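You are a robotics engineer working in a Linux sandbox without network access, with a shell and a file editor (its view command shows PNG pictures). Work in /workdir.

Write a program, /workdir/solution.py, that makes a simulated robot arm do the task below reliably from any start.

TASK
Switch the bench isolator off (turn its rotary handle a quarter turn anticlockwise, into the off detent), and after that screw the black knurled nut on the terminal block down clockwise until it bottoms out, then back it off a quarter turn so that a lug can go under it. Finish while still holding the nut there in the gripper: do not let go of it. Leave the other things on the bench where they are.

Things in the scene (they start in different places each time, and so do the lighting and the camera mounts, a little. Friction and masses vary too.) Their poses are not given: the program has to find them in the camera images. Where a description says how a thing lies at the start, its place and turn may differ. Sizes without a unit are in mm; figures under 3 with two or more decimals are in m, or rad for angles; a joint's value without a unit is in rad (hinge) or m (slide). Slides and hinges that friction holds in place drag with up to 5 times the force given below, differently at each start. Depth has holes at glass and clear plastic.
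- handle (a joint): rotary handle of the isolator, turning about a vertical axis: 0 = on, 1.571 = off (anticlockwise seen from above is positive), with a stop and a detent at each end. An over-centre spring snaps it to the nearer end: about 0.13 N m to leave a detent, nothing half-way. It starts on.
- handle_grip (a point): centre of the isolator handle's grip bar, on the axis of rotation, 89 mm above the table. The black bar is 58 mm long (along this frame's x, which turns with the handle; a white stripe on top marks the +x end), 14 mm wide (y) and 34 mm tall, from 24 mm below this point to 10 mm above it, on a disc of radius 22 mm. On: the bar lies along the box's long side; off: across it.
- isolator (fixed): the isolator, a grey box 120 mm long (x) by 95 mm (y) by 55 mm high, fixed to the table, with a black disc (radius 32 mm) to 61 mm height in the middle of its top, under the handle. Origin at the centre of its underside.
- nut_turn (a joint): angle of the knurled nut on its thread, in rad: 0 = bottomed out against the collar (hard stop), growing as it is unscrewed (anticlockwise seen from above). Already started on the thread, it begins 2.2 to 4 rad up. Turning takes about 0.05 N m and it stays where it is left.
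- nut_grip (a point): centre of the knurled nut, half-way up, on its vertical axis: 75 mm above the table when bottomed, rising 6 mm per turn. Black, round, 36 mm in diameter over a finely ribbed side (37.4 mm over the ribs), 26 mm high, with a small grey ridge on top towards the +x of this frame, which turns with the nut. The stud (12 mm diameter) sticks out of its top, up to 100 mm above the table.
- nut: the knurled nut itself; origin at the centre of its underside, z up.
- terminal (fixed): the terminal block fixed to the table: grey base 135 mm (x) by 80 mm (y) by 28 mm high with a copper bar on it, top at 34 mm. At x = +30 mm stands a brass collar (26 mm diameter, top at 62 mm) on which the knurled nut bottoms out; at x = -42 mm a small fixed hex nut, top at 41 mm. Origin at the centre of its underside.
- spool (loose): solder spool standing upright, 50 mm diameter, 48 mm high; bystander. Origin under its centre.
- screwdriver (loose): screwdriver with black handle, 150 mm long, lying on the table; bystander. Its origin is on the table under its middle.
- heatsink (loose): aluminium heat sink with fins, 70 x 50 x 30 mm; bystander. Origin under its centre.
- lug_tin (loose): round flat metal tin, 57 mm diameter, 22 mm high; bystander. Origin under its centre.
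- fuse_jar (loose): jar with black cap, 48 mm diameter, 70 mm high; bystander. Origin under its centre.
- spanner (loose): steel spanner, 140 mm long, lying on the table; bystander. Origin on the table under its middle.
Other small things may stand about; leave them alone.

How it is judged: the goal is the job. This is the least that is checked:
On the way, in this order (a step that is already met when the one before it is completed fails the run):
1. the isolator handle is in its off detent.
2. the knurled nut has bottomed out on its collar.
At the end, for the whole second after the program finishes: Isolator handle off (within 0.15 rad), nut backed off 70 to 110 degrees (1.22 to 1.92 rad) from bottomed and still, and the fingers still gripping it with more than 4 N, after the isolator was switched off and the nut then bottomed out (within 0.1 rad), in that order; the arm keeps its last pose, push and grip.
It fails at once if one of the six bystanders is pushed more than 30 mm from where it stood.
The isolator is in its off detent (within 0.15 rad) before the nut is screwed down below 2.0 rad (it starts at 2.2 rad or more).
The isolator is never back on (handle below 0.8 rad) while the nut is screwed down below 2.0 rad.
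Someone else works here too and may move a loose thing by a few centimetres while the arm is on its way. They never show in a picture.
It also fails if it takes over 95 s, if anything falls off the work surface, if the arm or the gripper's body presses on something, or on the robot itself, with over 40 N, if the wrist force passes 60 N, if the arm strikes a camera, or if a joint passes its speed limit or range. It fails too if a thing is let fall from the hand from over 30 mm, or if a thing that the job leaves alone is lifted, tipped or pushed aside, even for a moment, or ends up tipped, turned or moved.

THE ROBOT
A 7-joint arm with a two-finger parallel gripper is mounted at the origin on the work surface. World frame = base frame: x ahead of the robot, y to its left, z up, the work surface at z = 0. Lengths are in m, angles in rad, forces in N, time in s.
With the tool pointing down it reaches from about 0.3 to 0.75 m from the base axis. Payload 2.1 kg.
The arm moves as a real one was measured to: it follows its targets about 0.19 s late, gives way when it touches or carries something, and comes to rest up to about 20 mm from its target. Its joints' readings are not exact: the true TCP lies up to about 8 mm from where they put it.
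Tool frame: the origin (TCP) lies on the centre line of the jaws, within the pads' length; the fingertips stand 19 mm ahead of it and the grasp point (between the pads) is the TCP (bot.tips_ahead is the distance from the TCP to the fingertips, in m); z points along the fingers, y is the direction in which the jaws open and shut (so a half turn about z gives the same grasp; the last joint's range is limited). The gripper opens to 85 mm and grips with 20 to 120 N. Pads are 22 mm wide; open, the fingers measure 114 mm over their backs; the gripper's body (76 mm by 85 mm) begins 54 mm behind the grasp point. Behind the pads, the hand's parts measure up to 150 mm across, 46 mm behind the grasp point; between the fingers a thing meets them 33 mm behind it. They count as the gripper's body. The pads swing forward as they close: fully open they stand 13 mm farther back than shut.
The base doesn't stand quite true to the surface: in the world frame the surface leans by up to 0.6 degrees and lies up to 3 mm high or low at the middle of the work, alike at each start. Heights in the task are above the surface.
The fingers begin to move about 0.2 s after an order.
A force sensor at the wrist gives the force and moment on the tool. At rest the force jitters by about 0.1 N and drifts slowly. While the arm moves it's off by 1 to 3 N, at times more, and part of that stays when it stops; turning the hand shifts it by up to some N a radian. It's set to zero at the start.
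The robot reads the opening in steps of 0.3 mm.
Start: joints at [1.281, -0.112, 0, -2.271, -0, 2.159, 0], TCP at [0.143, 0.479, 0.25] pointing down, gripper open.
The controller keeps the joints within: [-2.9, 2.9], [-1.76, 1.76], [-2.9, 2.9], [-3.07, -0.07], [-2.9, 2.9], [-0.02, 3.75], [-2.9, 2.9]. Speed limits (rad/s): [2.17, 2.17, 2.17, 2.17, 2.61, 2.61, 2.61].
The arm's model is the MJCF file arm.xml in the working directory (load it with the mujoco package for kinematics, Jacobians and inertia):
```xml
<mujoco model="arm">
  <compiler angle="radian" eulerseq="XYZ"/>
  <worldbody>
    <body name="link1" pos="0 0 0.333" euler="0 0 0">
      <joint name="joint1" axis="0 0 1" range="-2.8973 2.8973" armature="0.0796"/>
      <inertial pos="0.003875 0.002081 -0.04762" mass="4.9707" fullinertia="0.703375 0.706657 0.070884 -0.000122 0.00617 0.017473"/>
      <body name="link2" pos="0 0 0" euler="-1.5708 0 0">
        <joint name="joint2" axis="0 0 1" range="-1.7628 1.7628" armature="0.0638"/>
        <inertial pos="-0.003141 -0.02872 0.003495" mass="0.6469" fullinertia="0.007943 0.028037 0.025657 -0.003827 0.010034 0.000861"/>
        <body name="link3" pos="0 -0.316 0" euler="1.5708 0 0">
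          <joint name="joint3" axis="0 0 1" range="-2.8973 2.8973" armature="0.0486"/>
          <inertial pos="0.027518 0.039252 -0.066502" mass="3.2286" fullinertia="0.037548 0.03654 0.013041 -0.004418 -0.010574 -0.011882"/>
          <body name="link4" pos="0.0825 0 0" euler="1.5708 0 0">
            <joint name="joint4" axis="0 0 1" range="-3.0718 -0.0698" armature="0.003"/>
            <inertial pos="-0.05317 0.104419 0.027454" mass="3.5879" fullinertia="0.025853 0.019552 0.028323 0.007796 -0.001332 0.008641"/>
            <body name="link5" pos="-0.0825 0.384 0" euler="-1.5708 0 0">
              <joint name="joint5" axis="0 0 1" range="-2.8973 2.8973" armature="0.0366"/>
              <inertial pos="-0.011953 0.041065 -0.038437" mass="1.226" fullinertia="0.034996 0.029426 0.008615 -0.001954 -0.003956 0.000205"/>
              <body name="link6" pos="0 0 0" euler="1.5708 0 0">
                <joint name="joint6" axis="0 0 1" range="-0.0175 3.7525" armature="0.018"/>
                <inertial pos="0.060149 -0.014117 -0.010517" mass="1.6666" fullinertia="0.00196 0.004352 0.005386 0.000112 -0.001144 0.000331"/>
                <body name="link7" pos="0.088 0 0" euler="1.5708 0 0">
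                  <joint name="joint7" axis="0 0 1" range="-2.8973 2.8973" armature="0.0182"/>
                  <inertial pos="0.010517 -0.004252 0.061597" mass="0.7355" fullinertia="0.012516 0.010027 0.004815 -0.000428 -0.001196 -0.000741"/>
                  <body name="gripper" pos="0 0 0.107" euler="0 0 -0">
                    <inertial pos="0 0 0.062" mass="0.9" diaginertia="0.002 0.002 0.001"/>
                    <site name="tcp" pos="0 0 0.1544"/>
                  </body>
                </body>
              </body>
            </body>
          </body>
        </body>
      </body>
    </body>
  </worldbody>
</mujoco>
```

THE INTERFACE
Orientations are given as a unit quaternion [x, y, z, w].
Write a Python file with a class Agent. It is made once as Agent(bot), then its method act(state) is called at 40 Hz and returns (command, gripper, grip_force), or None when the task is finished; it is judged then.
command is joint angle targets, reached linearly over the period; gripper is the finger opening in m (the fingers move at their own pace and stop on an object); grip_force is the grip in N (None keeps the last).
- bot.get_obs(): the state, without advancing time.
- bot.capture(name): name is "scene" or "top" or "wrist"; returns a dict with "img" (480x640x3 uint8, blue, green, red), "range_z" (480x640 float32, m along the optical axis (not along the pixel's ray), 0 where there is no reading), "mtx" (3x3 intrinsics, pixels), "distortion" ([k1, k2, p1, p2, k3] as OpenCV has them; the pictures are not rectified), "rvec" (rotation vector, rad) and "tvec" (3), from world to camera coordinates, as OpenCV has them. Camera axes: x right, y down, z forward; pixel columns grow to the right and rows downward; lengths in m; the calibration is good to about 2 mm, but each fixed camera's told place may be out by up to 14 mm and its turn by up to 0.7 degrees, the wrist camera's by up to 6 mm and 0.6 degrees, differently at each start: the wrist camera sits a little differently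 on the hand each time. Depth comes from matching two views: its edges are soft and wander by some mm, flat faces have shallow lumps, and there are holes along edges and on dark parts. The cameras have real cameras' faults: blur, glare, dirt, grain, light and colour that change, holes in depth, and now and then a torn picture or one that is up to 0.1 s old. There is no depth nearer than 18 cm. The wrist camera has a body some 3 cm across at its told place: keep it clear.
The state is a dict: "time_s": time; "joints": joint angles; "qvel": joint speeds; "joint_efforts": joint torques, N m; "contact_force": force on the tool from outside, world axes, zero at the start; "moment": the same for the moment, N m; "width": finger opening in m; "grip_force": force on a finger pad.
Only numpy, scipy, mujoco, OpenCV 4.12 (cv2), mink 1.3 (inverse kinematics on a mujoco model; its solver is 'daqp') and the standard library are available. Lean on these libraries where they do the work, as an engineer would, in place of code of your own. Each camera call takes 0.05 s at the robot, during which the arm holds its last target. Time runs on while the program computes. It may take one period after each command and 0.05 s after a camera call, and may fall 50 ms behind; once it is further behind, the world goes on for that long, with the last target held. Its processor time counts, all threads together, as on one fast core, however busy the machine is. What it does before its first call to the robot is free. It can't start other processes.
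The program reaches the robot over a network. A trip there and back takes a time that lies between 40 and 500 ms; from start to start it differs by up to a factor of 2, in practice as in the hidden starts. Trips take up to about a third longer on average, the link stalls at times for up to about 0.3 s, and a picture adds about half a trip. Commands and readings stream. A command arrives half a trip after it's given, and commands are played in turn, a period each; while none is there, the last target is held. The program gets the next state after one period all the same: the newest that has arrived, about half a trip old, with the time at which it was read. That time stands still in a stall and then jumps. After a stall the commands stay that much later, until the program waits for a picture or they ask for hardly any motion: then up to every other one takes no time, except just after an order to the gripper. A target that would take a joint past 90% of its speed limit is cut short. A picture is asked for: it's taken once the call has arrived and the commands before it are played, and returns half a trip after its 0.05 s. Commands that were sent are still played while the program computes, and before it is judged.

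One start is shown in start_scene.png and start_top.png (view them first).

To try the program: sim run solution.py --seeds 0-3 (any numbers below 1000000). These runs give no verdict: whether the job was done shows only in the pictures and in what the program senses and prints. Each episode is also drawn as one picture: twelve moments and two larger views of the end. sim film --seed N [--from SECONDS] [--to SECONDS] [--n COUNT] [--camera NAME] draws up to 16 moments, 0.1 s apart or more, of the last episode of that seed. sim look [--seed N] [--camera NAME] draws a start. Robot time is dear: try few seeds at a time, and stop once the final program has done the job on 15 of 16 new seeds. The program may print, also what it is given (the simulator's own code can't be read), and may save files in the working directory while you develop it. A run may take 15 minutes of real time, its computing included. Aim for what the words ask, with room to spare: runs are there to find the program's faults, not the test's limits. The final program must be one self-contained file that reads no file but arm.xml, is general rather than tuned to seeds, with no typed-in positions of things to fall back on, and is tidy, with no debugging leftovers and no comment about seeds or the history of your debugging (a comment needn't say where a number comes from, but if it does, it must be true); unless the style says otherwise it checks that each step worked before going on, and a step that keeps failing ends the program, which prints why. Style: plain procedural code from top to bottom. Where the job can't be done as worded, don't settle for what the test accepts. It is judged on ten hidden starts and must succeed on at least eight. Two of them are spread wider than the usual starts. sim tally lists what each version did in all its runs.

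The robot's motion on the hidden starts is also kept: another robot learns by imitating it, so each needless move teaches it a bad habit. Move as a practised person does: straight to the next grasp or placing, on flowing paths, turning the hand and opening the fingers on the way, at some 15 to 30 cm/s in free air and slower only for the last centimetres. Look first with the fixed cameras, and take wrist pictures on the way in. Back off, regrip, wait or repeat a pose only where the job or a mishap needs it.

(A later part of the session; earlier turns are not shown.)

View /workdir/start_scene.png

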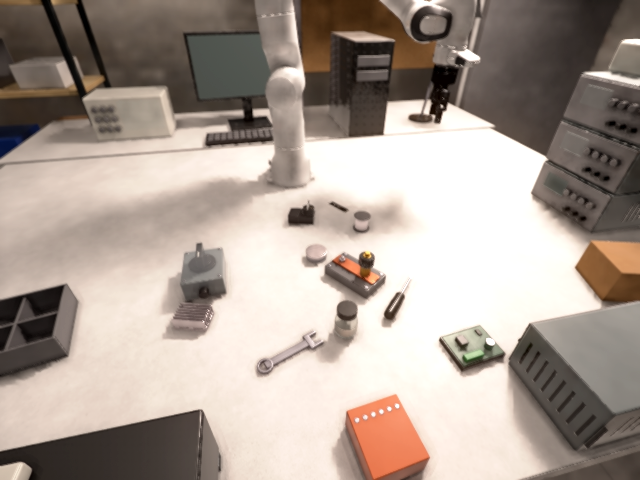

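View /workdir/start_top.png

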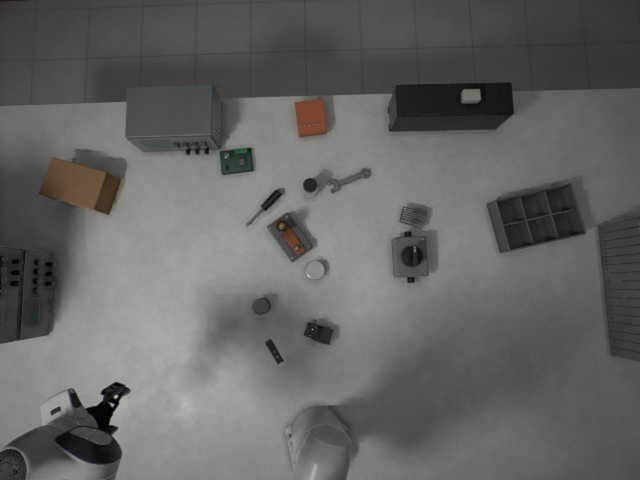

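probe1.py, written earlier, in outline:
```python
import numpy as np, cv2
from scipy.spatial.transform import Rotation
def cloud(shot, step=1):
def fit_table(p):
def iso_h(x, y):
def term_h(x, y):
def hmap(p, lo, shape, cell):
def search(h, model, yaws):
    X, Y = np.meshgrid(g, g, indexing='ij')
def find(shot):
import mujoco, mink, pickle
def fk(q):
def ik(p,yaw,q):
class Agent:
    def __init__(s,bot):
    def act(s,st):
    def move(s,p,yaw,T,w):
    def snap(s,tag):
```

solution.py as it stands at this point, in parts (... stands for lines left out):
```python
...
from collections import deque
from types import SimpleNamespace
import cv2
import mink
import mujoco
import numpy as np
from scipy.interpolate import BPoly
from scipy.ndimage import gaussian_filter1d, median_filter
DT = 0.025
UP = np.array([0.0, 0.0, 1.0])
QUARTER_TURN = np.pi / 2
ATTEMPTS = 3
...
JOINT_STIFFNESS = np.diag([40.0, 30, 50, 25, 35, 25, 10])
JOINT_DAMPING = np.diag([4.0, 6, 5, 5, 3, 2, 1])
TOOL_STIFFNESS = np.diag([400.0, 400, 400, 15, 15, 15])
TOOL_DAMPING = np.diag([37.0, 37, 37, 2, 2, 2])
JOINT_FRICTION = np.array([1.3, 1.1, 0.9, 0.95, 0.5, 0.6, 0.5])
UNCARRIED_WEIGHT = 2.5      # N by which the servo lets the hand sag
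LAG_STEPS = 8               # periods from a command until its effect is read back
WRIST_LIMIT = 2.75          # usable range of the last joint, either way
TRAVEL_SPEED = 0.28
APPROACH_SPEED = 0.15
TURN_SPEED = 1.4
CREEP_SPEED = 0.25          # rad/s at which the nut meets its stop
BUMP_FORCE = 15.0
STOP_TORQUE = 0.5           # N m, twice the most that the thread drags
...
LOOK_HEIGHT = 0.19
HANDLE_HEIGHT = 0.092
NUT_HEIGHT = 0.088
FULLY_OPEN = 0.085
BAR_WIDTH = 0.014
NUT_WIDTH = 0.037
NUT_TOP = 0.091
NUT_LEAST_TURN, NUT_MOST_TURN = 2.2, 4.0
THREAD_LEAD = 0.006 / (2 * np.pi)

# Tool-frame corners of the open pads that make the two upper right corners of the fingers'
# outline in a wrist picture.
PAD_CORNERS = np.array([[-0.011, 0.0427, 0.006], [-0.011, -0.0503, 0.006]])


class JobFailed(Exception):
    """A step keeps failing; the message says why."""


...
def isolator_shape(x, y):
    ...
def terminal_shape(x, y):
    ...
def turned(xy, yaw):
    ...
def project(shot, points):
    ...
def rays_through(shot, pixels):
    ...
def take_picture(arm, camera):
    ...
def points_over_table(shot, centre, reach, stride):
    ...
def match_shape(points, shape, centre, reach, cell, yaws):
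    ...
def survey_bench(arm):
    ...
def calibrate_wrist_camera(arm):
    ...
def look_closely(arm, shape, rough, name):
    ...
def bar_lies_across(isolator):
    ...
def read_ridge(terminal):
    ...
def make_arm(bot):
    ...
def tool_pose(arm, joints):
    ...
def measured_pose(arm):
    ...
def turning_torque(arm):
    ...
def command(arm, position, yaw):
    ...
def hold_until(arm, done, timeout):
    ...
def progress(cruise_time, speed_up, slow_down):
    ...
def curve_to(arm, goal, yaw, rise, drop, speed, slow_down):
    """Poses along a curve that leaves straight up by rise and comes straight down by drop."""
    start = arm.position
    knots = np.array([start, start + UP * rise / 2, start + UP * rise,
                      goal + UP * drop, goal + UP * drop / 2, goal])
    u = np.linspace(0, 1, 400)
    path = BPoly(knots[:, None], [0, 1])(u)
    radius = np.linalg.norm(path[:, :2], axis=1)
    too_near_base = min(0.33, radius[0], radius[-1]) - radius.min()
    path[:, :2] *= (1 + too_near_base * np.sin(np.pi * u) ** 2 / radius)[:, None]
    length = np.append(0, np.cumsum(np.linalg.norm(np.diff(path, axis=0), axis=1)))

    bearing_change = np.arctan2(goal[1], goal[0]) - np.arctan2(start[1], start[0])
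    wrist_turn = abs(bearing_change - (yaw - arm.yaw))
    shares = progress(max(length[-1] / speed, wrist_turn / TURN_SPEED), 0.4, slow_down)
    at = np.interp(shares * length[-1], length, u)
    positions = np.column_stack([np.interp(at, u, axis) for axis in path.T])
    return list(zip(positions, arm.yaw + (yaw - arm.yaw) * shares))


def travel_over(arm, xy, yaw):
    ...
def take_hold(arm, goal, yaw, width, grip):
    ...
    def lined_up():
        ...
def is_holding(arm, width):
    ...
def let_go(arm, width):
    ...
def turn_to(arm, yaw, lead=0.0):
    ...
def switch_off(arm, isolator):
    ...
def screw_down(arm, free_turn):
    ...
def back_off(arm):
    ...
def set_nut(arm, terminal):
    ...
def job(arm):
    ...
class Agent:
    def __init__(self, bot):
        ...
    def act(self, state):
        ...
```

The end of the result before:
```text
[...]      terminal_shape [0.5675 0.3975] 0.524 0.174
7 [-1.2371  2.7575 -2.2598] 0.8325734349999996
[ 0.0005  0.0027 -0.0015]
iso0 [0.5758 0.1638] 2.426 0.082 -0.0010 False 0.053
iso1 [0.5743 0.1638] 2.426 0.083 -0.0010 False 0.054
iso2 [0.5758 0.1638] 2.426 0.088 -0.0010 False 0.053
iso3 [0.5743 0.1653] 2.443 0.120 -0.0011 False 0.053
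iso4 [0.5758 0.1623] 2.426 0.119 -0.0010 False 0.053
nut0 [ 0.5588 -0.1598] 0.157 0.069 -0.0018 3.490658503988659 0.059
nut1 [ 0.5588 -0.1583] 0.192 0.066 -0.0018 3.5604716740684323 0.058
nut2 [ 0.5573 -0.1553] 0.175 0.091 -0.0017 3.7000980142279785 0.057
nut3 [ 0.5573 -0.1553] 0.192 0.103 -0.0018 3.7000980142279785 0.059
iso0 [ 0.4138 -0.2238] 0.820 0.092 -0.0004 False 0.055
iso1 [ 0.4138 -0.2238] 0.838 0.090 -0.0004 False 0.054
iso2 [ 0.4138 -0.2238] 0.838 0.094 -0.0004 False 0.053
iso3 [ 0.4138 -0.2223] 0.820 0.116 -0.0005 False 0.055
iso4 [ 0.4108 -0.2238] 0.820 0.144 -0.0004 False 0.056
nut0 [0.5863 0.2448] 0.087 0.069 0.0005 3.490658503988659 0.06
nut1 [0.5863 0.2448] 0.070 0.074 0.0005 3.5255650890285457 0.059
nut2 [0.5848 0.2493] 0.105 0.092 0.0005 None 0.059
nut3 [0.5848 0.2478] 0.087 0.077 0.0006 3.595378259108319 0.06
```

```bash
cd /workdir; sed -i 's/\[\[-0.011, 0.0427, 0.006\], \[-0.011, -0.0503, 0.006\]\]/[[-0.009, 0.0427, 0.006], [-0.009, -0.0503, 0.006]]/' solution.py
cat > wrap.txt <<'E'

import pickle
_A=Agent; _lc=look_closely; _rr=read_ridge; _tp=take_picture
REC=dict(log=[],looks=[],shots=[])
def take_picture(arm,cam):
    s=_tp(arm,cam); REC['shots'].append((cam,s)); return s
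def look_closely(arm,shape,rough,name):
    f=_lc(arm,shape,rough,name); REC['looks'].append((name,f.xy,f.yaw,f.table,len(REC['log']))); REC['last']=f
    print('%.2f'%arm.state['time_s'],name,f.xy.round(4),'moved',((f.xy-rough.xy)*1e3).round(1),'yaw %.2f misfit %.3f table %.4f'%(f.yaw,f.misfit,f.table), 'ridge %s'%_rr(f) if name[0]=='t' else '')
    return f
class Agent(_A):
    def act(s,st):
        c=_A.act(s,st); a=s.arm
        if c is None:
            f=REC.pop('last'); f.shot=take_picture(a,'wrist'); print('final ridge',_rr(f),'shift',(a.camera_shift*1e3).round(1))
            take_picture(a,'top')
            n='/workdir/data/r_%d.pkl'%(REC['looks'][0][1][0]*1e4); pickle.dump(REC,open(n,'wb')); print(n)
        else: REC['log'].append((st,c,a.position.copy(),a.yaw,a.joints.copy(),a.trim.copy(),a.holding))
        return c
E
cat solution.py wrap.txt > dev.py; sim run dev.py --seeds 0-1
```

```text
seed 0: ran (21.77 s, 0.18 s of it while the program computed)
  peaks (forces smoothed over 0.04 s; joint_speed as a share of its limit): {'wrist_N': 28.99, 'joint_speed': 0.71}
  printed:
    3.39 isolator [0.5763 0.1612] moved [ 3.8 -3.7] yaw -0.72 misfit 0.082 table -0.0009 
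    The hand touched something on its way down.
    The handle did not come round to off.
    9.66 isolator [0.5755 0.162 ] moved [-0.8  0.8] yaw -0.72 misfit 0.084 table -0.0011 
    The hand touched something on its way down.
    The handle did not come round to off.
    15.98 isolator [0.5763 0.1612] moved [ 0.8 -0.8] yaw -0.72 misfit 0.078 table -0.0011 
    The hand touched something on its way down.
    The handle did not come round to off.
    Stopped: the isolator could not be switched off, so the nut was left alone.
    final ridge 3.385938748868999 shift [ 2.3  3.7 -3. ]
    /workdir/data/r_5762.pkl
seed 1: ran (14.75 s, 0.19 s of it while the program computed)
  peaks (forces smoothed over 0.04 s; joint_speed as a share of its limit): {'wrist_N': 38.35, 'joint_speed': 0.65}
  printed:
    3.76 isolator [ 0.4118 -0.2267] moved [  6.8 -14.2] yaw -2.30 misfit 0.085 table -0.0010 
    The hand touched something on its way down.
    The handle did not come round to off.
    7.32 isolator [ 0.411 -0.226] moved [-0.7  0.7] yaw -2.32 misfit 0.087 table -0.0009 
    The hand touched something on its way down.
    The handle did not come round to off.
    10.97 isolator [ 0.4103 -0.2267] moved [-0.8 -0.7] yaw -2.32 misfit 0.088 table -0.0009 
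    The hand touched something on its way down.
    The handle did not come round to off.
    Stopped: the isolator could not be switched off, so the nut was left alone.
    final ridge 3.1066860685499065 shift [-3.7  2.8 -2.1]
    /workdir/data/r_4117.pkl
seed 0 drawn, picture: /workdir/pics/film_12_0.png
seed 1 drawn, picture: /workdir/pics/film_12_1.png
2 run
```

```bash
cd /workdir; cat > show.py <<'E'
import pickle,sys,numpy as np
from probe1 import fk
np.set_printoptions(precision=1,suppress=True,linewidth=220,sign=' ',floatmode='fixed')
d=pickle.load(open(f'data/r_{sys.argv[1]}.pkl','rb')); t0,t1,step=float(sys.argv[2]),float(sys.argv[3]),int(sys.argv[4]); L=d['log']
for k in range(0,len(L),step):
    st,c,p,yaw,q,trim,h=L[k]
    if t0<=st['time_s']<=t1:
        P,R=fk(st['joints']); r=L[max(k-7,0)]
        print('%.2f'%st['time_s'],P*1e3,'err',(P-r[2])*1e3,'tilt',np.degrees(R[:2,2]),'q7 %.3f plan %.3f'%(st['joints'][6],q[6]),'F',st['contact_force'],'Mz %.2f'%(-R[:,2]@st['moment']),'w %.1f g %.0f'%(st['width']*1e3,st['grip_force']),'trim',(trim*1e3).round().astype(int),int(h))
E
python show.py 4117 0 7.5 3
```

View /workdir/pics/film_12_1.png

```text
0.00 [ 142.8  478.7  247.6] err [-0.0 -0.1  0.0] tilt [-0.1 -0.3] q7 -0.000 plan 0.000 F [ 0.0  0.0  0.0] Mz 0.00 w 85.5 g 0 trim [ 0  0  0  0  0  0  0] 0
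0.62 [ 142.7  478.8  247.6] err [-0.0 -0.0  0.0] tilt [-0.1 -0.3] q7 -0.000 plan 0.006 F [ 0.1  0.1 -0.0] Mz 0.00 w 85.5 g 0 trim [ 0  0  0  0  0  0  0] 0
0.71 [ 142.8  478.8  247.7] err [-0.0 -0.0  0.0] tilt [-0.1 -0.3] q7 0.000 plan 0.026 F [-0.0 -0.0 -0.2] Mz -0.00 w 85.5 g 0 trim [ 0  0  0  0  0  0  0] 0
0.78 [ 143.4  479.1  247.5] err [-0.2  0.6 -0.1] tilt [-0.0 -0.1] q7 0.001 plan 0.066 F [-0.9  1.3 -0.3] Mz 0.03 w 85.5 g 0 trim [ 0  0  0  0  0  0  0] 0
0.85 [ 146.2  476.8  247.1] err [-0.3  2.0 -0.4] tilt [ 0.0  0.2] q7 0.016 plan 0.122 F [-1.6  1.5 -0.3] Mz 0.04 w 84.9 g 0 trim [ 0  0  0  0  0  0  0] 0
0.93 [ 153.4  467.2  247.0] err [ 1.5  1.3 -0.3] tilt [ 0.1  0.4] q7 0.055 plan 0.186 F [-1.9  2.0 -0.5] Mz 0.04 w 84.9 g 0 trim [ 0  0  0  0  0  0  0] 0
1.01 [ 162.9  452.1  247.2] err [ 3.2  0.4  0.1] tilt [ 0.2  0.6] q7 0.109 plan 0.250 F [-1.2  0.7  0.9] Mz 0.02 w 84.9 g 0 trim [ 0  0  0  0  0  0  0] 0
1.08 [ 173.5  433.0  247.5] err [ 4.5 -0.9  0.8] tilt [ 0.2  0.7] q7 0.173 plan 0.312 F [-1.5  0.6  0.9] Mz 0.00 w 84.9 g 0 trim [ 0  0  0  0  0 -1  0] 0
1.16 [ 183.4  412.9  247.5] err [ 5.0 -2.2  1.2] tilt [ 0.2  0.6] q7 0.238 plan 0.371 F [-1.4 -1.0 -1.7] Mz 0.02 w 84.9 g 0 trim [ 0  0  0  0  0 -1  0] 0
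1.23 [ 192.4  393.5  247.2] err [ 4.8 -2.8  1.3] tilt [ 0.2  0.7] q7 0.301 plan 0.429 F [-0.5  0.5  0.3] Mz 0.01 w 84.9 g 0 trim [ 0  0  0  0  0 -1  0] 0
1.31 [ 201.0  374.6  246.5] err [ 4.3 -2.8  1.1] tilt [ 0.2  0.7] q7 0.362 plan 0.484 F [-1.0  0.5  1.8] Mz 0.01 w 84.9 g 0 trim [ 0  0  1  0  0 -1  0] 0
1.38 [ 209.6  356.1  245.8] err [ 3.9 -2.4  0.9] tilt [ 0.3  0.8] q7 0.420 plan 0.537 F [ 0.9  0.8  0.8] Mz 0.01 w 84.9 g 0 trim [ 0  0  1  0  0 -2  0] 0
1.46 [ 218.5  337.8  245.2] err [ 3.8 -1.7  0.7] tilt [ 0.4  0.9] q7 0.477 plan 0.587 F [ 0.7  1.8 -1.1] Mz 0.01 w 84.9 g 0 trim [ 0  0  1  0  0 -2  0] 0
1.53 [ 227.4  319.2  244.6] err [ 3.8 -1.3  0.6] tilt [ 0.4  0.9] q7 0.531 plan 0.635 F [-1.1  0.8  0.4] Mz 0.01 w 84.9 g 0 trim [-1  0  1  0  0 -2  1] 0
1.61 [ 236.2  300.3  244.0] err [ 3.8 -1.2  0.6] tilt [ 0.4  0.8] q7 0.582 plan 0.681 F [-1.6  3.0 -1.4] Mz 0.01 w 84.9 g 0 trim [-1  0  1  0  0 -2  1] 0
1.68 [ 244.8  281.2  243.4] err [ 3.8 -1.2  0.5] tilt [ 0.4  0.8] q7 0.631 plan 0.724 F [-0.9  0.4  0.2] Mz 0.01 w 84.9 g 0 trim [-1  0  2  0  0 -3  1] 0
1.76 [ 253.3  261.9  242.7] err [ 3.7 -1.3  0.4] tilt [ 0.4  0.8] q7 0.677 plan 0.766 F [-1.6 -0.0  0.0] Mz -0.01 w 84.9 g 0 trim [-1  0  2  0  0 -3  0] 0
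1.83 [ 261.5  242.6  242.1] err [ 3.5 -1.5  0.3] tilt [ 0.4  0.7] q7 0.721 plan 0.805 F [-0.2  1.0  2.4] Mz 0.00 w 84.9 g 0 trim [-1  0  2  1  0 -3  0] 0
1.91 [ 269.6  223.2  241.4] err [ 3.4 -1.6  0.2] tilt [ 0.4  0.7] q7 0.763 plan 0.843 F [ 0.3  1.2  1.2] Mz -0.00 w 84.9 g 0 trim [-1  0  2  1  0 -4  0] 0
1.98 [ 277.5  203.8  240.7] err [ 3.1 -1.6  0.2] tilt [ 0.4  0.6] q7 0.804 plan 0.880 F [-1.2  0.4  0.5] Mz 0.00 w 84.9 g 0 trim [-1  1  3  1  0 -4  0] 0
2.06 [ 285.2  184.4  239.9] err [ 2.9 -1.6  0.1] tilt [ 0.4  0.6] q7 0.842 plan 0.916 F [-1.8  0.7  0.3] Mz -0.01 w 84.9 g 0 trim [-1  1  3  1  0 -4 -1] 0
2.13 [ 292.8  164.9  239.2] err [ 2.7 -1.6 -0.0] tilt [ 0.4  0.5] q7 0.879 plan 0.952 F [-2.1  2.3 -0.4] Mz 0.00 w 84.9 g 0 trim [-1  1  3  1  0 -5 -1] 0
2.21 [ 300.1  145.4  238.4] err [ 2.6 -1.5 -0.1] tilt [ 0.4  0.5] q7 0.915 plan 0.987 F [ 0.7  2.3 -0.8] Mz 0.00 w 84.9 g 0 trim [-1  1  3  1  0 -5 -1] 0
2.28 [ 307.3  125.8  237.6] err [ 2.5 -1.4 -0.2] tilt [ 0.3  0.4] q7 0.951 plan 1.022 F [ 1.2  0.9  1.6] Mz 0.00 w 84.9 g 0 trim [ 0  1  4  2  0 -5 -2] 0
2.36 [ 313.9  106.0  236.8] err [ 2.0 -1.5 -0.2] tilt [ 0.3  0.4] q7 0.986 plan 1.058 F [-0.5  0.8  0.8] Mz -0.00 w 84.9 g 0 trim [ 0  1  4  2  0 -5 -2] 0
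2.43 [ 319.6   85.9  236.1] err [ 0.9 -1.8 -0.1] tilt [ 0.2  0.3] q7 1.021 plan 1.095 F [-0.8 -1.1  1.1] Mz -0.00 w 84.9 g 0 trim [ 0  1  4  2  0 -6 -2] 0
2.51 [ 324.1   65.7  233.8] err [-1.1 -2.1 -1.5] tilt [-0.2  0.2] q7 1.056 plan 1.133 F [-1.1  1.7  0.8] Mz -0.01 w 84.9 g 0 trim [ 0  1  4  2  0 -6 -3] 0
2.58 [ 329.4   45.8  231.8] err [-2.2 -2.0 -2.6] tilt [-0.6  0.2] q7 1.093 plan 1.172 F [-0.4  1.9 -0.3] Mz -0.01 w 84.9 g 0 trim [ 0  1  4  2  0 -6 -3] 0
2.66 [ 335.9   26.2  230.6] err [-1.8 -1.6 -2.9] tilt [-0.8  0.2] q7 1.130 plan 1.213 F [-0.1  0.9  2.2] Mz -0.01 w 84.9 g 0 trim [ 0  1  5  2  0 -6 -3] 0
2.73 [ 342.7    6.4  229.4] err [-1.0 -1.3 -3.0] tilt [-1.0  0.2] q7 1.169 plan 1.257 F [-0.6 -0.2  1.4] Mz -0.00 w 84.9 g 0 trim [ 0  0  5  2  0 -5 -4] 0
2.81 [349.2 -13.6 228.2] err [-0.2 -1.1 -3.1] tilt [-1.1  0.3] q7 1.210 plan 1.302 F [-0.9  0.3  1.5] Mz -0.00 w 84.9 g 0 trim [ 0  0  5  2  0 -5 -4] 0
2.88 [355.3 -33.7 226.8] err [ 0.3 -1.1 -3.3] tilt [-1.2  0.3] q7 1.252 plan 1.350 F [-1.0  1.5  0.4] Mz -0.00 w 84.9 g 0 trim [-1  0  5  1  0 -5 -4] 0
2.96 [361.1 -54.0 225.3] err [ 0.6 -1.1 -3.4] tilt [-1.2  0.4] q7 1.297 plan 1.400 F [-2.3 -0.0  0.1] Mz 0.00 w 84.9 g 0 trim [-1  0  6  1  0 -5 -4] 0
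3.03 [366.5 -74.2 223.7] err [ 0.7 -1.1 -3.6] tilt [-1.2  0.4] q7 1.344 plan 1.453 F [ 0.1 -0.0 -0.1] Mz -0.01 w 84.9 g 0 trim [-1 -1  6  1  0 -4 -4] 0
3.11 [371.7 -94.5 222.0] err [ 0.8 -1.1 -3.6] tilt [-1.2  0.5] q7 1.393 plan 1.508 F [ 0.3 -0.5 -0.2] Mz -0.00 w 84.9 g 0 trim [-1 -1  6  1  0 -4 -3] 0
3.18 [ 376.7 -114.8  220.1] err [ 0.7 -1.1 -3.7] tilt [-1.1  0.5] q7 1.445 plan 1.565 F [-0.4  0.4 -0.2] Mz -0.01 w 84.9 g 0 trim [-2 -1  6  1  0 -4 -3] 0
3.26 [ 381.5 -135.0  218.0] err [ 0.7 -1.1 -3.7] tilt [-1.1  0.6] q7 1.500 plan 1.623 F [ 0.5  1.6 -0.7] Mz -0.00 w 84.9 g 0 trim [-2 -1  6  0  0 -4 -3] 0
3.33 [ 386.1 -155.3  215.4] err [ 0.6 -1.1 -3.7] tilt [-1.1  0.6] q7 1.556 plan 1.676 F [-1.3  0.8 -1.1] Mz -0.01 w 84.9 g 0 trim [-2 -2  7  0  0 -3 -3] 0
3.41 [ 390.5 -175.4  212.3] err [ 0.6 -1.1 -3.7] tilt [-1.0  0.6] q7 1.614 plan 1.721 F [ 0.9 -0.3  0.6] Mz -0.02 w 84.9 g 0 trim [-2 -2  7  0  0 -3 -2] 0
3.48 [ 394.4 -193.7  208.5] err [ 0.7 -1.0 -3.6] tilt [-0.9  0.6] q7 1.669 plan 1.755 F [ 0.6 -0.3 -0.4] Mz -0.02 w 84.9 g 0 trim [-3 -2  7  0  0 -2 -2] 0
3.56 [ 397.2 -208.6  203.9] err [ 0.8 -0.7 -3.6] tilt [-0.8  0.5] q7 1.715 plan 1.781 F [-0.7 -1.0 -0.3] Mz -0.02 w 84.9 g 0 trim [-4 -3  8 -1  0 -2 -2] 0
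3.63 [ 398.5 -218.3  197.9] err [ 0.9 -0.3 -3.5] tilt [-0.7  0.4] q7 1.751 plan 1.793 F [ 0.7 -1.5 -0.7] Mz -0.03 w 84.9 g 0 trim [-5 -4  9 -2  0  0 -1] 0
3.71 [ 398.7 -221.3  192.0] err [ 1.5  0.0 -2.7] tilt [-0.5  0.4] q7 1.777 plan 1.795 F [-0.0 -0.2 -1.1] Mz -0.03 w 84.9 g 0 trim [-6 -6 10 -4  0  1 -2] 0
3.92 [ 397.7 -220.7  187.1] err [ 0.7  0.7 -4.0] tilt [-0.3  0.2] q7 1.794 plan 1.795 F [-0.5  1.0 -0.2] Mz -0.01 w 84.9 g 0 trim [-8 -7 11 -5  0  2 -2] 0
3.99 [ 397.5 -221.0  186.8] err [ 0.5  0.5 -3.2] tilt [-0.3  0.2] q7 1.794 plan 1.795 F [-0.6  0.8  0.1] Mz -0.01 w 84.9 g 0 trim [-9 -9 12 -6  0  2 -2] 0
4.07 [ 397.3 -221.1  186.7] err [ 0.4  0.3 -3.3] tilt [-0.3  0.2] q7 1.794 plan 1.795 F [-0.1  1.0  0.4] Mz -0.02 w 84.9 g 0 trim [ -9 -10  13  -6   0   2  -1] 0
4.14 [ 397.0 -221.0  186.4] err [ 0.9 -0.1 -3.6] tilt [-0.2  0.1] q7 1.794 plan 1.795 F [ 0.8  0.5 -0.0] Mz -0.02 w 84.9 g 0 trim [-10 -11  13  -6   0   1  -1] 0
4.22 [ 394.2 -219.6  186.8] err [ 1.2 -0.4 -3.1] tilt [ 0.0  0.0] q7 1.794 plan 1.795 F [ 1.0 -0.3 -0.1] Mz -0.00 w 77.1 g 0 trim [-10 -11  13  -6   0   1  -1] 0
4.29 [ 387.9 -216.2  188.1] err [ 0.7 -0.2 -1.7] tilt [ 0.3 -0.1] q7 1.794 plan 1.795 F [ 1.0  0.3  0.4] Mz -0.01 w 66.9 g 0 trim [-10 -11  13  -6   0   0  -1] 0
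4.37 [ 378.8 -211.0  189.4] err [-0.1  0.3  0.0] tilt [ 0.5 -0.2] q7 1.794 plan 1.795 F [ 1.0  0.0  1.9] Mz -0.01 w 56.0 g 0 trim [-10 -12  14  -6   0   0  -1] 0
4.44 [ 368.1 -205.0  190.1] err [-1.2  0.9  1.3] tilt [ 0.6 -0.3] q7 1.794 plan 1.796 F [-0.5  0.4  0.9] Mz -0.01 w 44.8 g 0 trim [-11 -12  14  -6   0  -1  -1] 0
4.52 [ 357.5 -199.0  189.9] err [-2.1  1.4  1.9] tilt [ 0.6 -0.3] q7 1.794 plan 1.796 F [ 0.5  1.1  0.8] Mz -0.01 w 42.0 g 0 trim [-11 -11  14  -6   0  -1  -1] 0
4.59 [ 347.1 -193.2  189.0] err [-2.7  1.7  2.0] tilt [ 0.6 -0.3] q7 1.794 plan 1.796 F [-0.1  0.1  0.9] Mz -0.02 w 42.0 g 0 trim [-11 -11  14  -5   0  -2  -1] 0
4.67 [ 336.9 -187.5  187.5] err [-3.2  2.0  1.7] tilt [ 0.6 -0.2] q7 1.794 plan 1.796 F [ 0.4 -0.0 -0.4] Mz -0.01 w 42.0 g 0 trim [-11 -10  14  -5   0  -2  -1] 0
4.74 [ 326.9 -181.8  185.5] err [-3.5  2.1  1.1] tilt [ 0.5 -0.2] q7 1.794 plan 1.797 F [ 0.6  0.8  0.3] Mz -0.01 w 42.0 g 0 trim [-11 -10  14  -4   0  -2  -1] 0
4.82 [ 317.1 -176.3  183.1] err [-3.7  2.1  0.6] tilt [ 0.5 -0.2] q7 1.794 plan 1.797 F [-0.4  0.8  0.0] Mz -0.01 w 42.0 g 0 trim [-11  -9  15  -4   0  -3   0] 0
4.89 [ 307.4 -170.9  180.2] err [-3.8  2.1  0.0] tilt [ 0.4 -0.1] q7 1.794 plan 1.798 F [ 0.0  0.5 -0.1] Mz -0.02 w 42.0 g 0 trim [-11  -8  15  -4   0  -3   0] 0
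4.97 [ 298.1 -165.7  176.2] err [-3.9  2.1 -0.4] tilt [ 0.3 -0.1] q7 1.794 plan 1.799 F [-0.9 -0.2  1.3] Mz -0.01 w 42.0 g 0 trim [-11  -8  15  -3   0  -3   0] 0
5.04 [ 290.9 -161.6  169.6] err [-4.3  2.1  0.3] tilt [ 0.2 -0.1] q7 1.794 plan 1.799 F [-3.0  2.0  0.0] Mz -0.03 w 42.0 g 0 trim [-12  -8  15  -3   0  -3   0] 0
5.12 [ 291.2 -161.6  163.1] err [-9.6  4.9  2.6] tilt [ 0.1 -0.0] q7 1.794 plan 1.799 F [-3.0  2.1 -0.8] Mz -0.04 w 42.0 g 0 trim [-12  -7  15  -2   0  -3   0] 0
5.19 [ 300.2 -166.4  158.9] err [-9.2  4.6  4.1] tilt [ 0.1 -0.0] q7 1.795 plan 1.799 F [-1.0  1.0  1.2] Mz -0.02 w 42.0 g 0 trim [-12  -7  15  -2   0  -4   0] 0
5.26 [ 310.6 -172.2  155.1] err [-7.7  3.6  5.0] tilt [ 0.1 -0.0] q7 1.795 plan 1.800 F [-0.5  1.8 -1.4] Mz -0.01 w 42.0 g 0 trim [-12  -7  15  -2   0  -4   0] 0
5.34 [ 323.8 -179.5  149.2] err [-3.6  1.2  3.5] tilt [-0.1  0.1] q7 1.795 plan 1.800 F [-0.8 -0.1  0.2] Mz -0.01 w 42.0 g 0 trim [-11  -7  15  -2   0  -4   1] 0
5.42 [ 334.8 -185.6  143.3] err [-1.8  0.2  1.7] tilt [-0.4  0.2] q7 1.795 plan 1.800 F [-0.1  0.2 -1.1] Mz -0.02 w 42.0 g 0 trim [-11  -7  15  -3   0  -3   1] 0
5.49 [ 345.0 -191.0  137.4] err [-0.8 -0.3 -0.2] tilt [-0.6  0.3] q7 1.795 plan 1.800 F [ 0.2  0.6 -0.1] Mz -0.01 w 42.0 g 0 trim [-11  -7  15  -3   0  -3   1] 0
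5.57 [ 354.7 -196.0  131.8] err [-0.3 -0.2 -1.7] tilt [-0.7  0.4] q7 1.796 plan 1.800 F [ 1.7  1.2  0.6] Mz -0.01 w 42.0 g 0 trim [-11  -7  15  -3   0  -2   1] 0
5.64 [ 364.1 -200.6  126.8] err [-0.1  0.1 -2.6] tilt [-0.8  0.4] q7 1.797 plan 1.800 F [ 0.7  1.0 -0.4] Mz -0.02 w 42.0 g 0 trim [-11  -7  15  -3   0  -2   2] 0
5.72 [ 373.3 -205.2  122.3] err [ 0.1  0.5 -2.8] tilt [-0.8  0.4] q7 1.798 plan 1.800 F [-0.9  0.8 -1.0] Mz -0.02 w 42.0 g 0 trim [-11  -8  15  -3   0  -1   2] 0
5.79 [ 382.4 -209.7  117.7] err [ 0.2  0.9 -2.8] tilt [-0.8  0.4] q7 1.798 plan 1.800 F [-0.3  1.1 -0.4] Mz -0.01 w 42.0 g 0 trim [-12  -8  15  -4   0   0   2] 0
5.87 [ 386.2 -212.4  118.9] err [-4.8  3.0  3.4] tilt [-1.3  0.7] q7 1.802 plan 1.800 F [-0.6  0.9  2.1] Mz -0.06 w 42.0 g 0 trim [-12  -8  16  -5   0   1   2] 0
5.94 [ 396.1 -217.1  118.7] err [-3.0  2.7  8.7] tilt [-0.5  0.2] q7 1.802 plan 1.800 F [-0.4  0.7  1.4] Mz -0.01 w 42.0 g 0 trim [-12  -7  16  -6   0   2   2] 0
6.02 [ 402.2 -220.0  113.9] err [ 0.8  1.1  5.5] tilt [-0.2  0.1] q7 1.802 plan 1.800 F [ 1.4  0.5 -1.1] Mz -0.00 w 42.0 g 0 trim [-13  -7  16  -6   0   3   2] 0
6.09 [ 402.6 -220.1  112.6] err [ 1.4  0.9  1.0] tilt [-0.3  0.1] q7 1.802 plan 1.800 F [-0.2  1.0 -2.2] Mz -0.00 w 43.5 g 0 trim [-13  -7  16  -7   0   3   1] 0
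6.17 [ 402.3 -219.9  119.0] err [ 3.6 -0.3 -0.5] tilt [ 0.2 -0.1] q7 1.802 plan 1.799 F [ 2.3 -0.7 -1.2] Mz 0.01 w 53.2 g 0 trim [-13  -7  16  -7   0   3   1] 0
6.24 [ 395.6 -216.2  130.1] err [ 4.9 -1.0 -0.5] tilt [ 0.8 -0.4] q7 1.802 plan 1.798 F [ 1.5  0.7  0.4] Mz -0.01 w 54.1 g 0 trim [-13  -7  16  -7   0   3   1] 0
6.32 [ 381.9 -208.7  142.8] err [ 4.8 -0.7  0.9] tilt [ 1.1 -0.6] q7 1.802 plan 1.797 F [ 0.2  0.2 -0.5] Mz -0.01 w 54.1 g 0 trim [-13  -7  16  -7   0   3   1] 0
6.39 [ 364.5 -199.2  154.4] err [ 3.8  0.3  2.6] tilt [ 1.3 -0.7] q7 1.802 plan 1.795 F [-0.4  1.6  0.5] Mz -0.01 w 62.2 g 0 trim [-13  -7  16  -7   0   3   1] 0
6.47 [ 346.4 -189.3  163.9] err [ 2.7  1.3  3.7] tilt [ 1.3 -0.7] q7 1.802 plan 1.793 F [-0.1  0.7 -0.1] Mz -0.01 w 72.8 g 0 trim [-13  -7  16  -6   0   3   1] 0
6.54 [ 327.9 -179.9  171.9] err [ 1.6  1.7  4.1] tilt [ 1.4 -0.7] q7 1.802 plan 1.786 F [-0.2  1.9  0.3] Mz -0.01 w 82.7 g 0 trim [-14  -7  16  -6   0   2   1] 0
6.62 [ 309.0 -171.7  179.0] err [ 0.1  1.0  3.8] tilt [ 1.4 -0.7] q7 1.798 plan 1.782 F [-0.5  1.6 -1.1] Mz -0.01 w 84.9 g 0 trim [-14  -7  16  -6   0   2   1] 0
6.69 [ 290.3 -165.0  187.4] err [-1.5 -0.1  3.0] tilt [ 1.3 -0.7] q7 1.790 plan 1.780 F [-3.6  0.9 -0.6] Mz -0.03 w 84.9 g 0 trim [-14  -7  16  -6   0   2   1] 0
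6.77 [ 280.0 -163.8  200.1] err [-25.5  11.6   9.3] tilt [ 1.7 -1.0] q7 1.780 plan 1.778 F [-4.1  1.7  0.9] Mz -0.03 w 84.9 g 0 trim [-14  -6  16  -6   0   2   1] 0
6.84 [ 282.6 -167.9  210.6] err [-40.6  18.7  18.9] tilt [ 2.7 -1.6] q7 1.774 plan 1.777 F [-2.6  2.1 -0.3] Mz -0.02 w 84.9 g 0 trim [-13  -6  16  -6   0   3   1] 0
6.92 [ 293.1 -174.5  216.9] err [-48.0  23.2  24.9] tilt [ 3.0 -1.7] q7 1.773 plan 1.776 F [-5.3  3.3 -1.7] Mz -0.05 w 84.9 g 0 trim [-13  -6  16  -5   0   3   2] 0
6.99 [ 315.9 -187.5  225.8] err [-42.6  20.8  34.0] tilt [ 3.7 -2.3] q7 1.773 plan 1.776 F [-3.5  2.2 -3.1] Mz -0.04 w 84.9 g 0 trim [-13  -5  16  -5   0   3   2] 0
7.07 [ 348.8 -206.2  239.8] err [-25.4  11.8  48.2] tilt [ 5.1 -3.2] q7 1.773 plan 1.776 F [ 1.7 -0.7  3.6] Mz -0.01 w 84.9 g 0 trim [-12  -5  16  -4   0   4   2] 0
7.14 [ 375.0 -220.9  242.2] err [-11.8   4.7  51.0] tilt [ 4.9 -3.0] q7 1.773 plan 1.775 F [ 1.7  1.2  5.9] Mz -0.01 w 84.9 g 0 trim [-11  -3  16  -3   1   5   3] 0
7.21 [ 389.0 -228.9  229.8] err [-6.8  2.1 39.0] tilt [ 3.4 -2.1] q7 1.773 plan 1.775 F [ 1.3 -0.4  0.6] Mz -0.01 w 84.9 g 0 trim [-10  -2  15  -5   1   7   3] 0
7.29 [ 397.5 -233.8  208.7] err [-3.6  0.4 18.2] tilt [ 1.2 -0.8] q7 1.773 plan 1.775 F [ 1.5 -2.0 -1.6] Mz -0.01 w 84.9 g 0 trim [-9 -1 14 -6  1  8  3] 0
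7.50 [ 401.1 -235.8  180.9] err [-2.2 -0.4 -9.3] tilt [-1.2  0.7] q7 1.773 plan 1.775 F [-0.1  0.5 -0.6] Mz -0.01 w 84.9 g 0 trim [-7 -1 14 -6  1  9  4] 0
```

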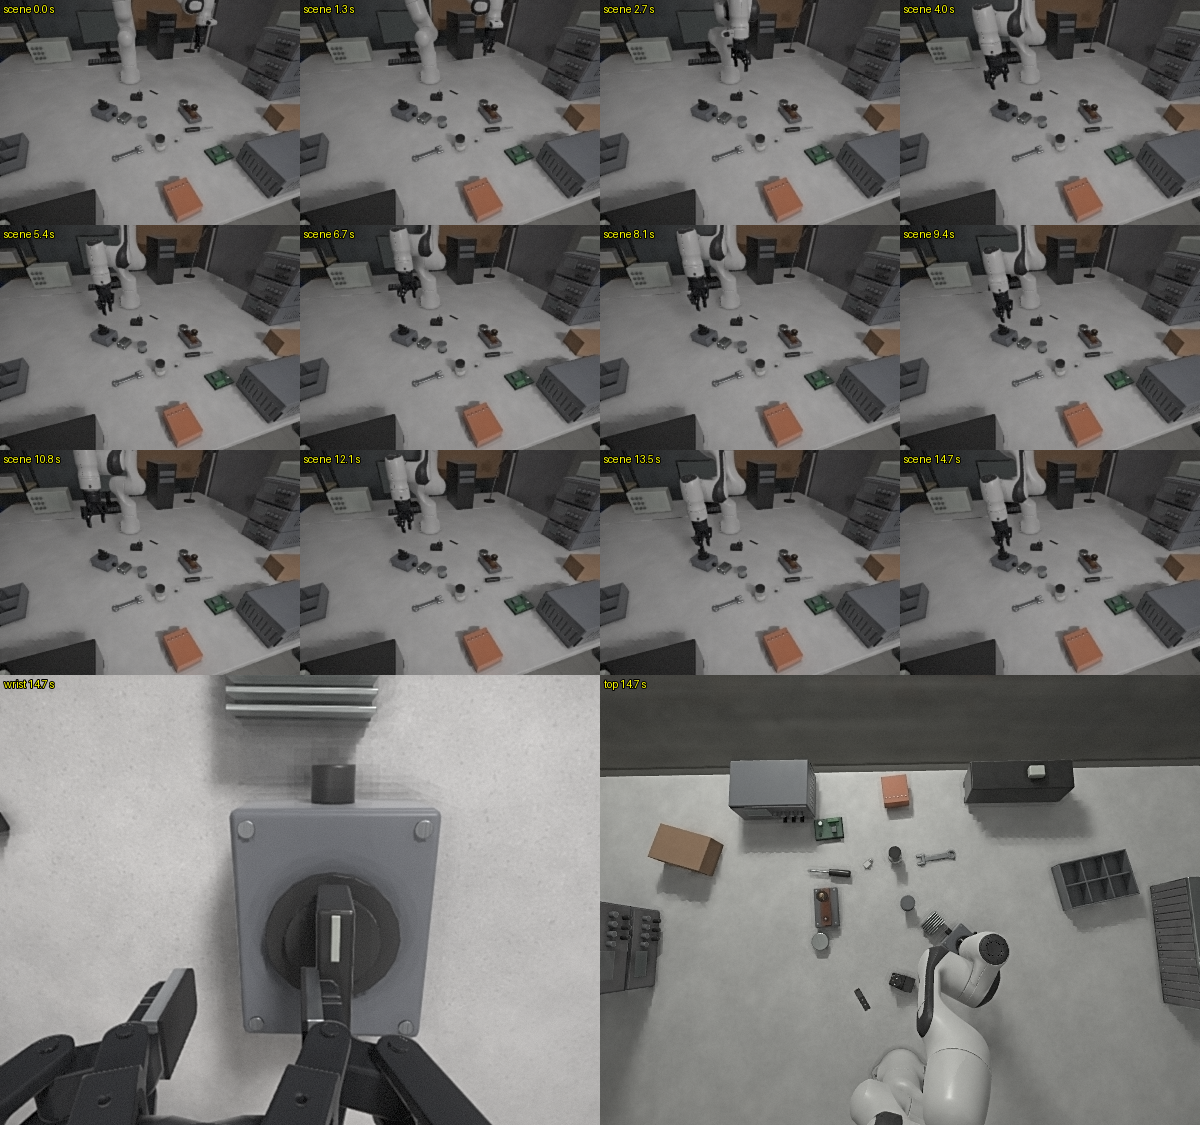

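```bash
cd /workdir; sed -i 's/too_near_base = min(0.33, radius\[0\], radius\[-1\]) - radius.min()/too_near_base = max(min(0.33, radius[0], radius[-1]) - radius.min(), 0.0)/' solution.py
cat > t2.py <<'E'
import numpy as np, solution as S
np.set_printoptions(precision=3,suppress=True,linewidth=170)
a=S.make_arm(None); a.yaw=0.
for s,g,r,d,v in (([.4,-.2,.19],[.42,-.22,.092],0,.07,.15),([.42,-.22,.092],[.58,.3,.19],.108,.05,.28),([.143,.479,.25],[.33,-.36,.19],0,.05,.28)):
    a.position=np.array(s); P=np.array([p for p,y in S.curve_to(a,np.array(g),0.,r,d,v,.55)]); print(len(P)/40); print(np.column_stack([P,np.hypot(*P.T[:2])])[::max(4,len(P)//14)])
E
python t2.py
```

```text
1.175
[[ 0.4   -0.2    0.19   0.447]
 [ 0.401 -0.201  0.189  0.448]
 [ 0.404 -0.204  0.183  0.452]
 [ 0.408 -0.208  0.173  0.458]
 [ 0.413 -0.213  0.16   0.464]
 [ 0.416 -0.216  0.146  0.469]
 [ 0.418 -0.218  0.131  0.472]
 [ 0.42  -0.22   0.117  0.474]
 [ 0.42  -0.22   0.105  0.474]
 [ 0.42  -0.22   0.097  0.474]
 [ 0.42  -0.22   0.093  0.474]
 [ 0.42  -0.22   0.092  0.474]]
2.6
[[ 0.42  -0.22   0.092  0.474]
 [ 0.42  -0.22   0.104  0.474]
 [ 0.426 -0.2    0.138  0.471]
 [ 0.439 -0.158  0.16   0.467]
 [ 0.453 -0.113  0.175  0.467]
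 [ 0.467 -0.067  0.185  0.472]
 [ 0.481 -0.021  0.194  0.482]
 [ 0.495  0.025  0.201  0.496]
 [ 0.51   0.072  0.206  0.515]
 [ 0.524  0.119  0.211  0.538]
 [ 0.539  0.166  0.213  0.564]
 [ 0.553  0.213  0.214  0.593]
 [ 0.567  0.259  0.212  0.624]
 [ 0.578  0.294  0.203  0.648]
 [ 0.58   0.3    0.191  0.653]]
3.7
[[ 0.143  0.479  0.25   0.5  ]
 [ 0.161  0.463  0.249  0.49 ]
 [ 0.193  0.404  0.248  0.448]
 [ 0.224  0.341  0.246  0.408]
 [ 0.253  0.277  0.245  0.375]
 [ 0.279  0.212  0.243  0.351]
 [ 0.302  0.146  0.241  0.336]
 [ 0.32   0.079  0.239  0.33 ]
 [ 0.333  0.01   0.238  0.333]
 [ 0.341 -0.059  0.235  0.346]
 [ 0.345 -0.129  0.232  0.368]
 [ 0.346 -0.199  0.229  0.399]
 [ 0.344 -0.269  0.223  0.437]
 [ 0.34  -0.336  0.213  0.478]
 [ 0.33  -0.36   0.193  0.489]]
```

```bash
cd /workdir; cat solution.py wrap.txt > dev.py; sim run dev.py --seeds 0-1
```

```text
seed 0: ran (18.41 s, 0.18 s of it while the program computed)
  peaks (forces smoothed over 0.04 s; joint_speed as a share of its limit): {'wrist_N': 14.78, 'joint_speed': 0.56}
  printed:
    3.13 isolator [0.5763 0.1627] moved [ 3.8 -2.3] yaw -0.72 misfit 0.082 table -0.0009 
    8.74 terminal block [ 0.5593 -0.1577] moved [ 6.8 -5.3] yaw 0.17 misfit 0.057 table -0.0013 ridge 3.5604716740684323
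    Done: isolator off, nut bottomed out, backed off a quarter turn and held.
    final ridge 1.7453292519943295 shift [ 2.3  3.7 -3. ]
    /workdir/data/r_5762.pkl
seed 1: ran (19.02 s, 0.19 s of it while the program computed)
  peaks (forces smoothed over 0.04 s; joint_speed as a share of its limit): {'wrist_N': 12.09, 'joint_speed': 0.56}
  printed:
    3.76 isolator [ 0.4118 -0.2267] moved [  6.8 -14.2] yaw -2.30 misfit 0.085 table -0.0010 
    9.92 terminal block [0.5863 0.2457] moved [11.2 -6.7] yaw 0.07 misfit 0.071 table 0.0000 ridge 3.490658503988659
    Done: isolator off, nut bottomed out, backed off a quarter turn and held.
    final ridge None shift [-3.7  2.8 -2.1]
    /workdir/data/r_4117.pkl
seed 0 drawn, picture: /workdir/pics/film_14_0.png
seed 1 drawn, picture: /workdir/pics/film_14_1.png
2 run
```

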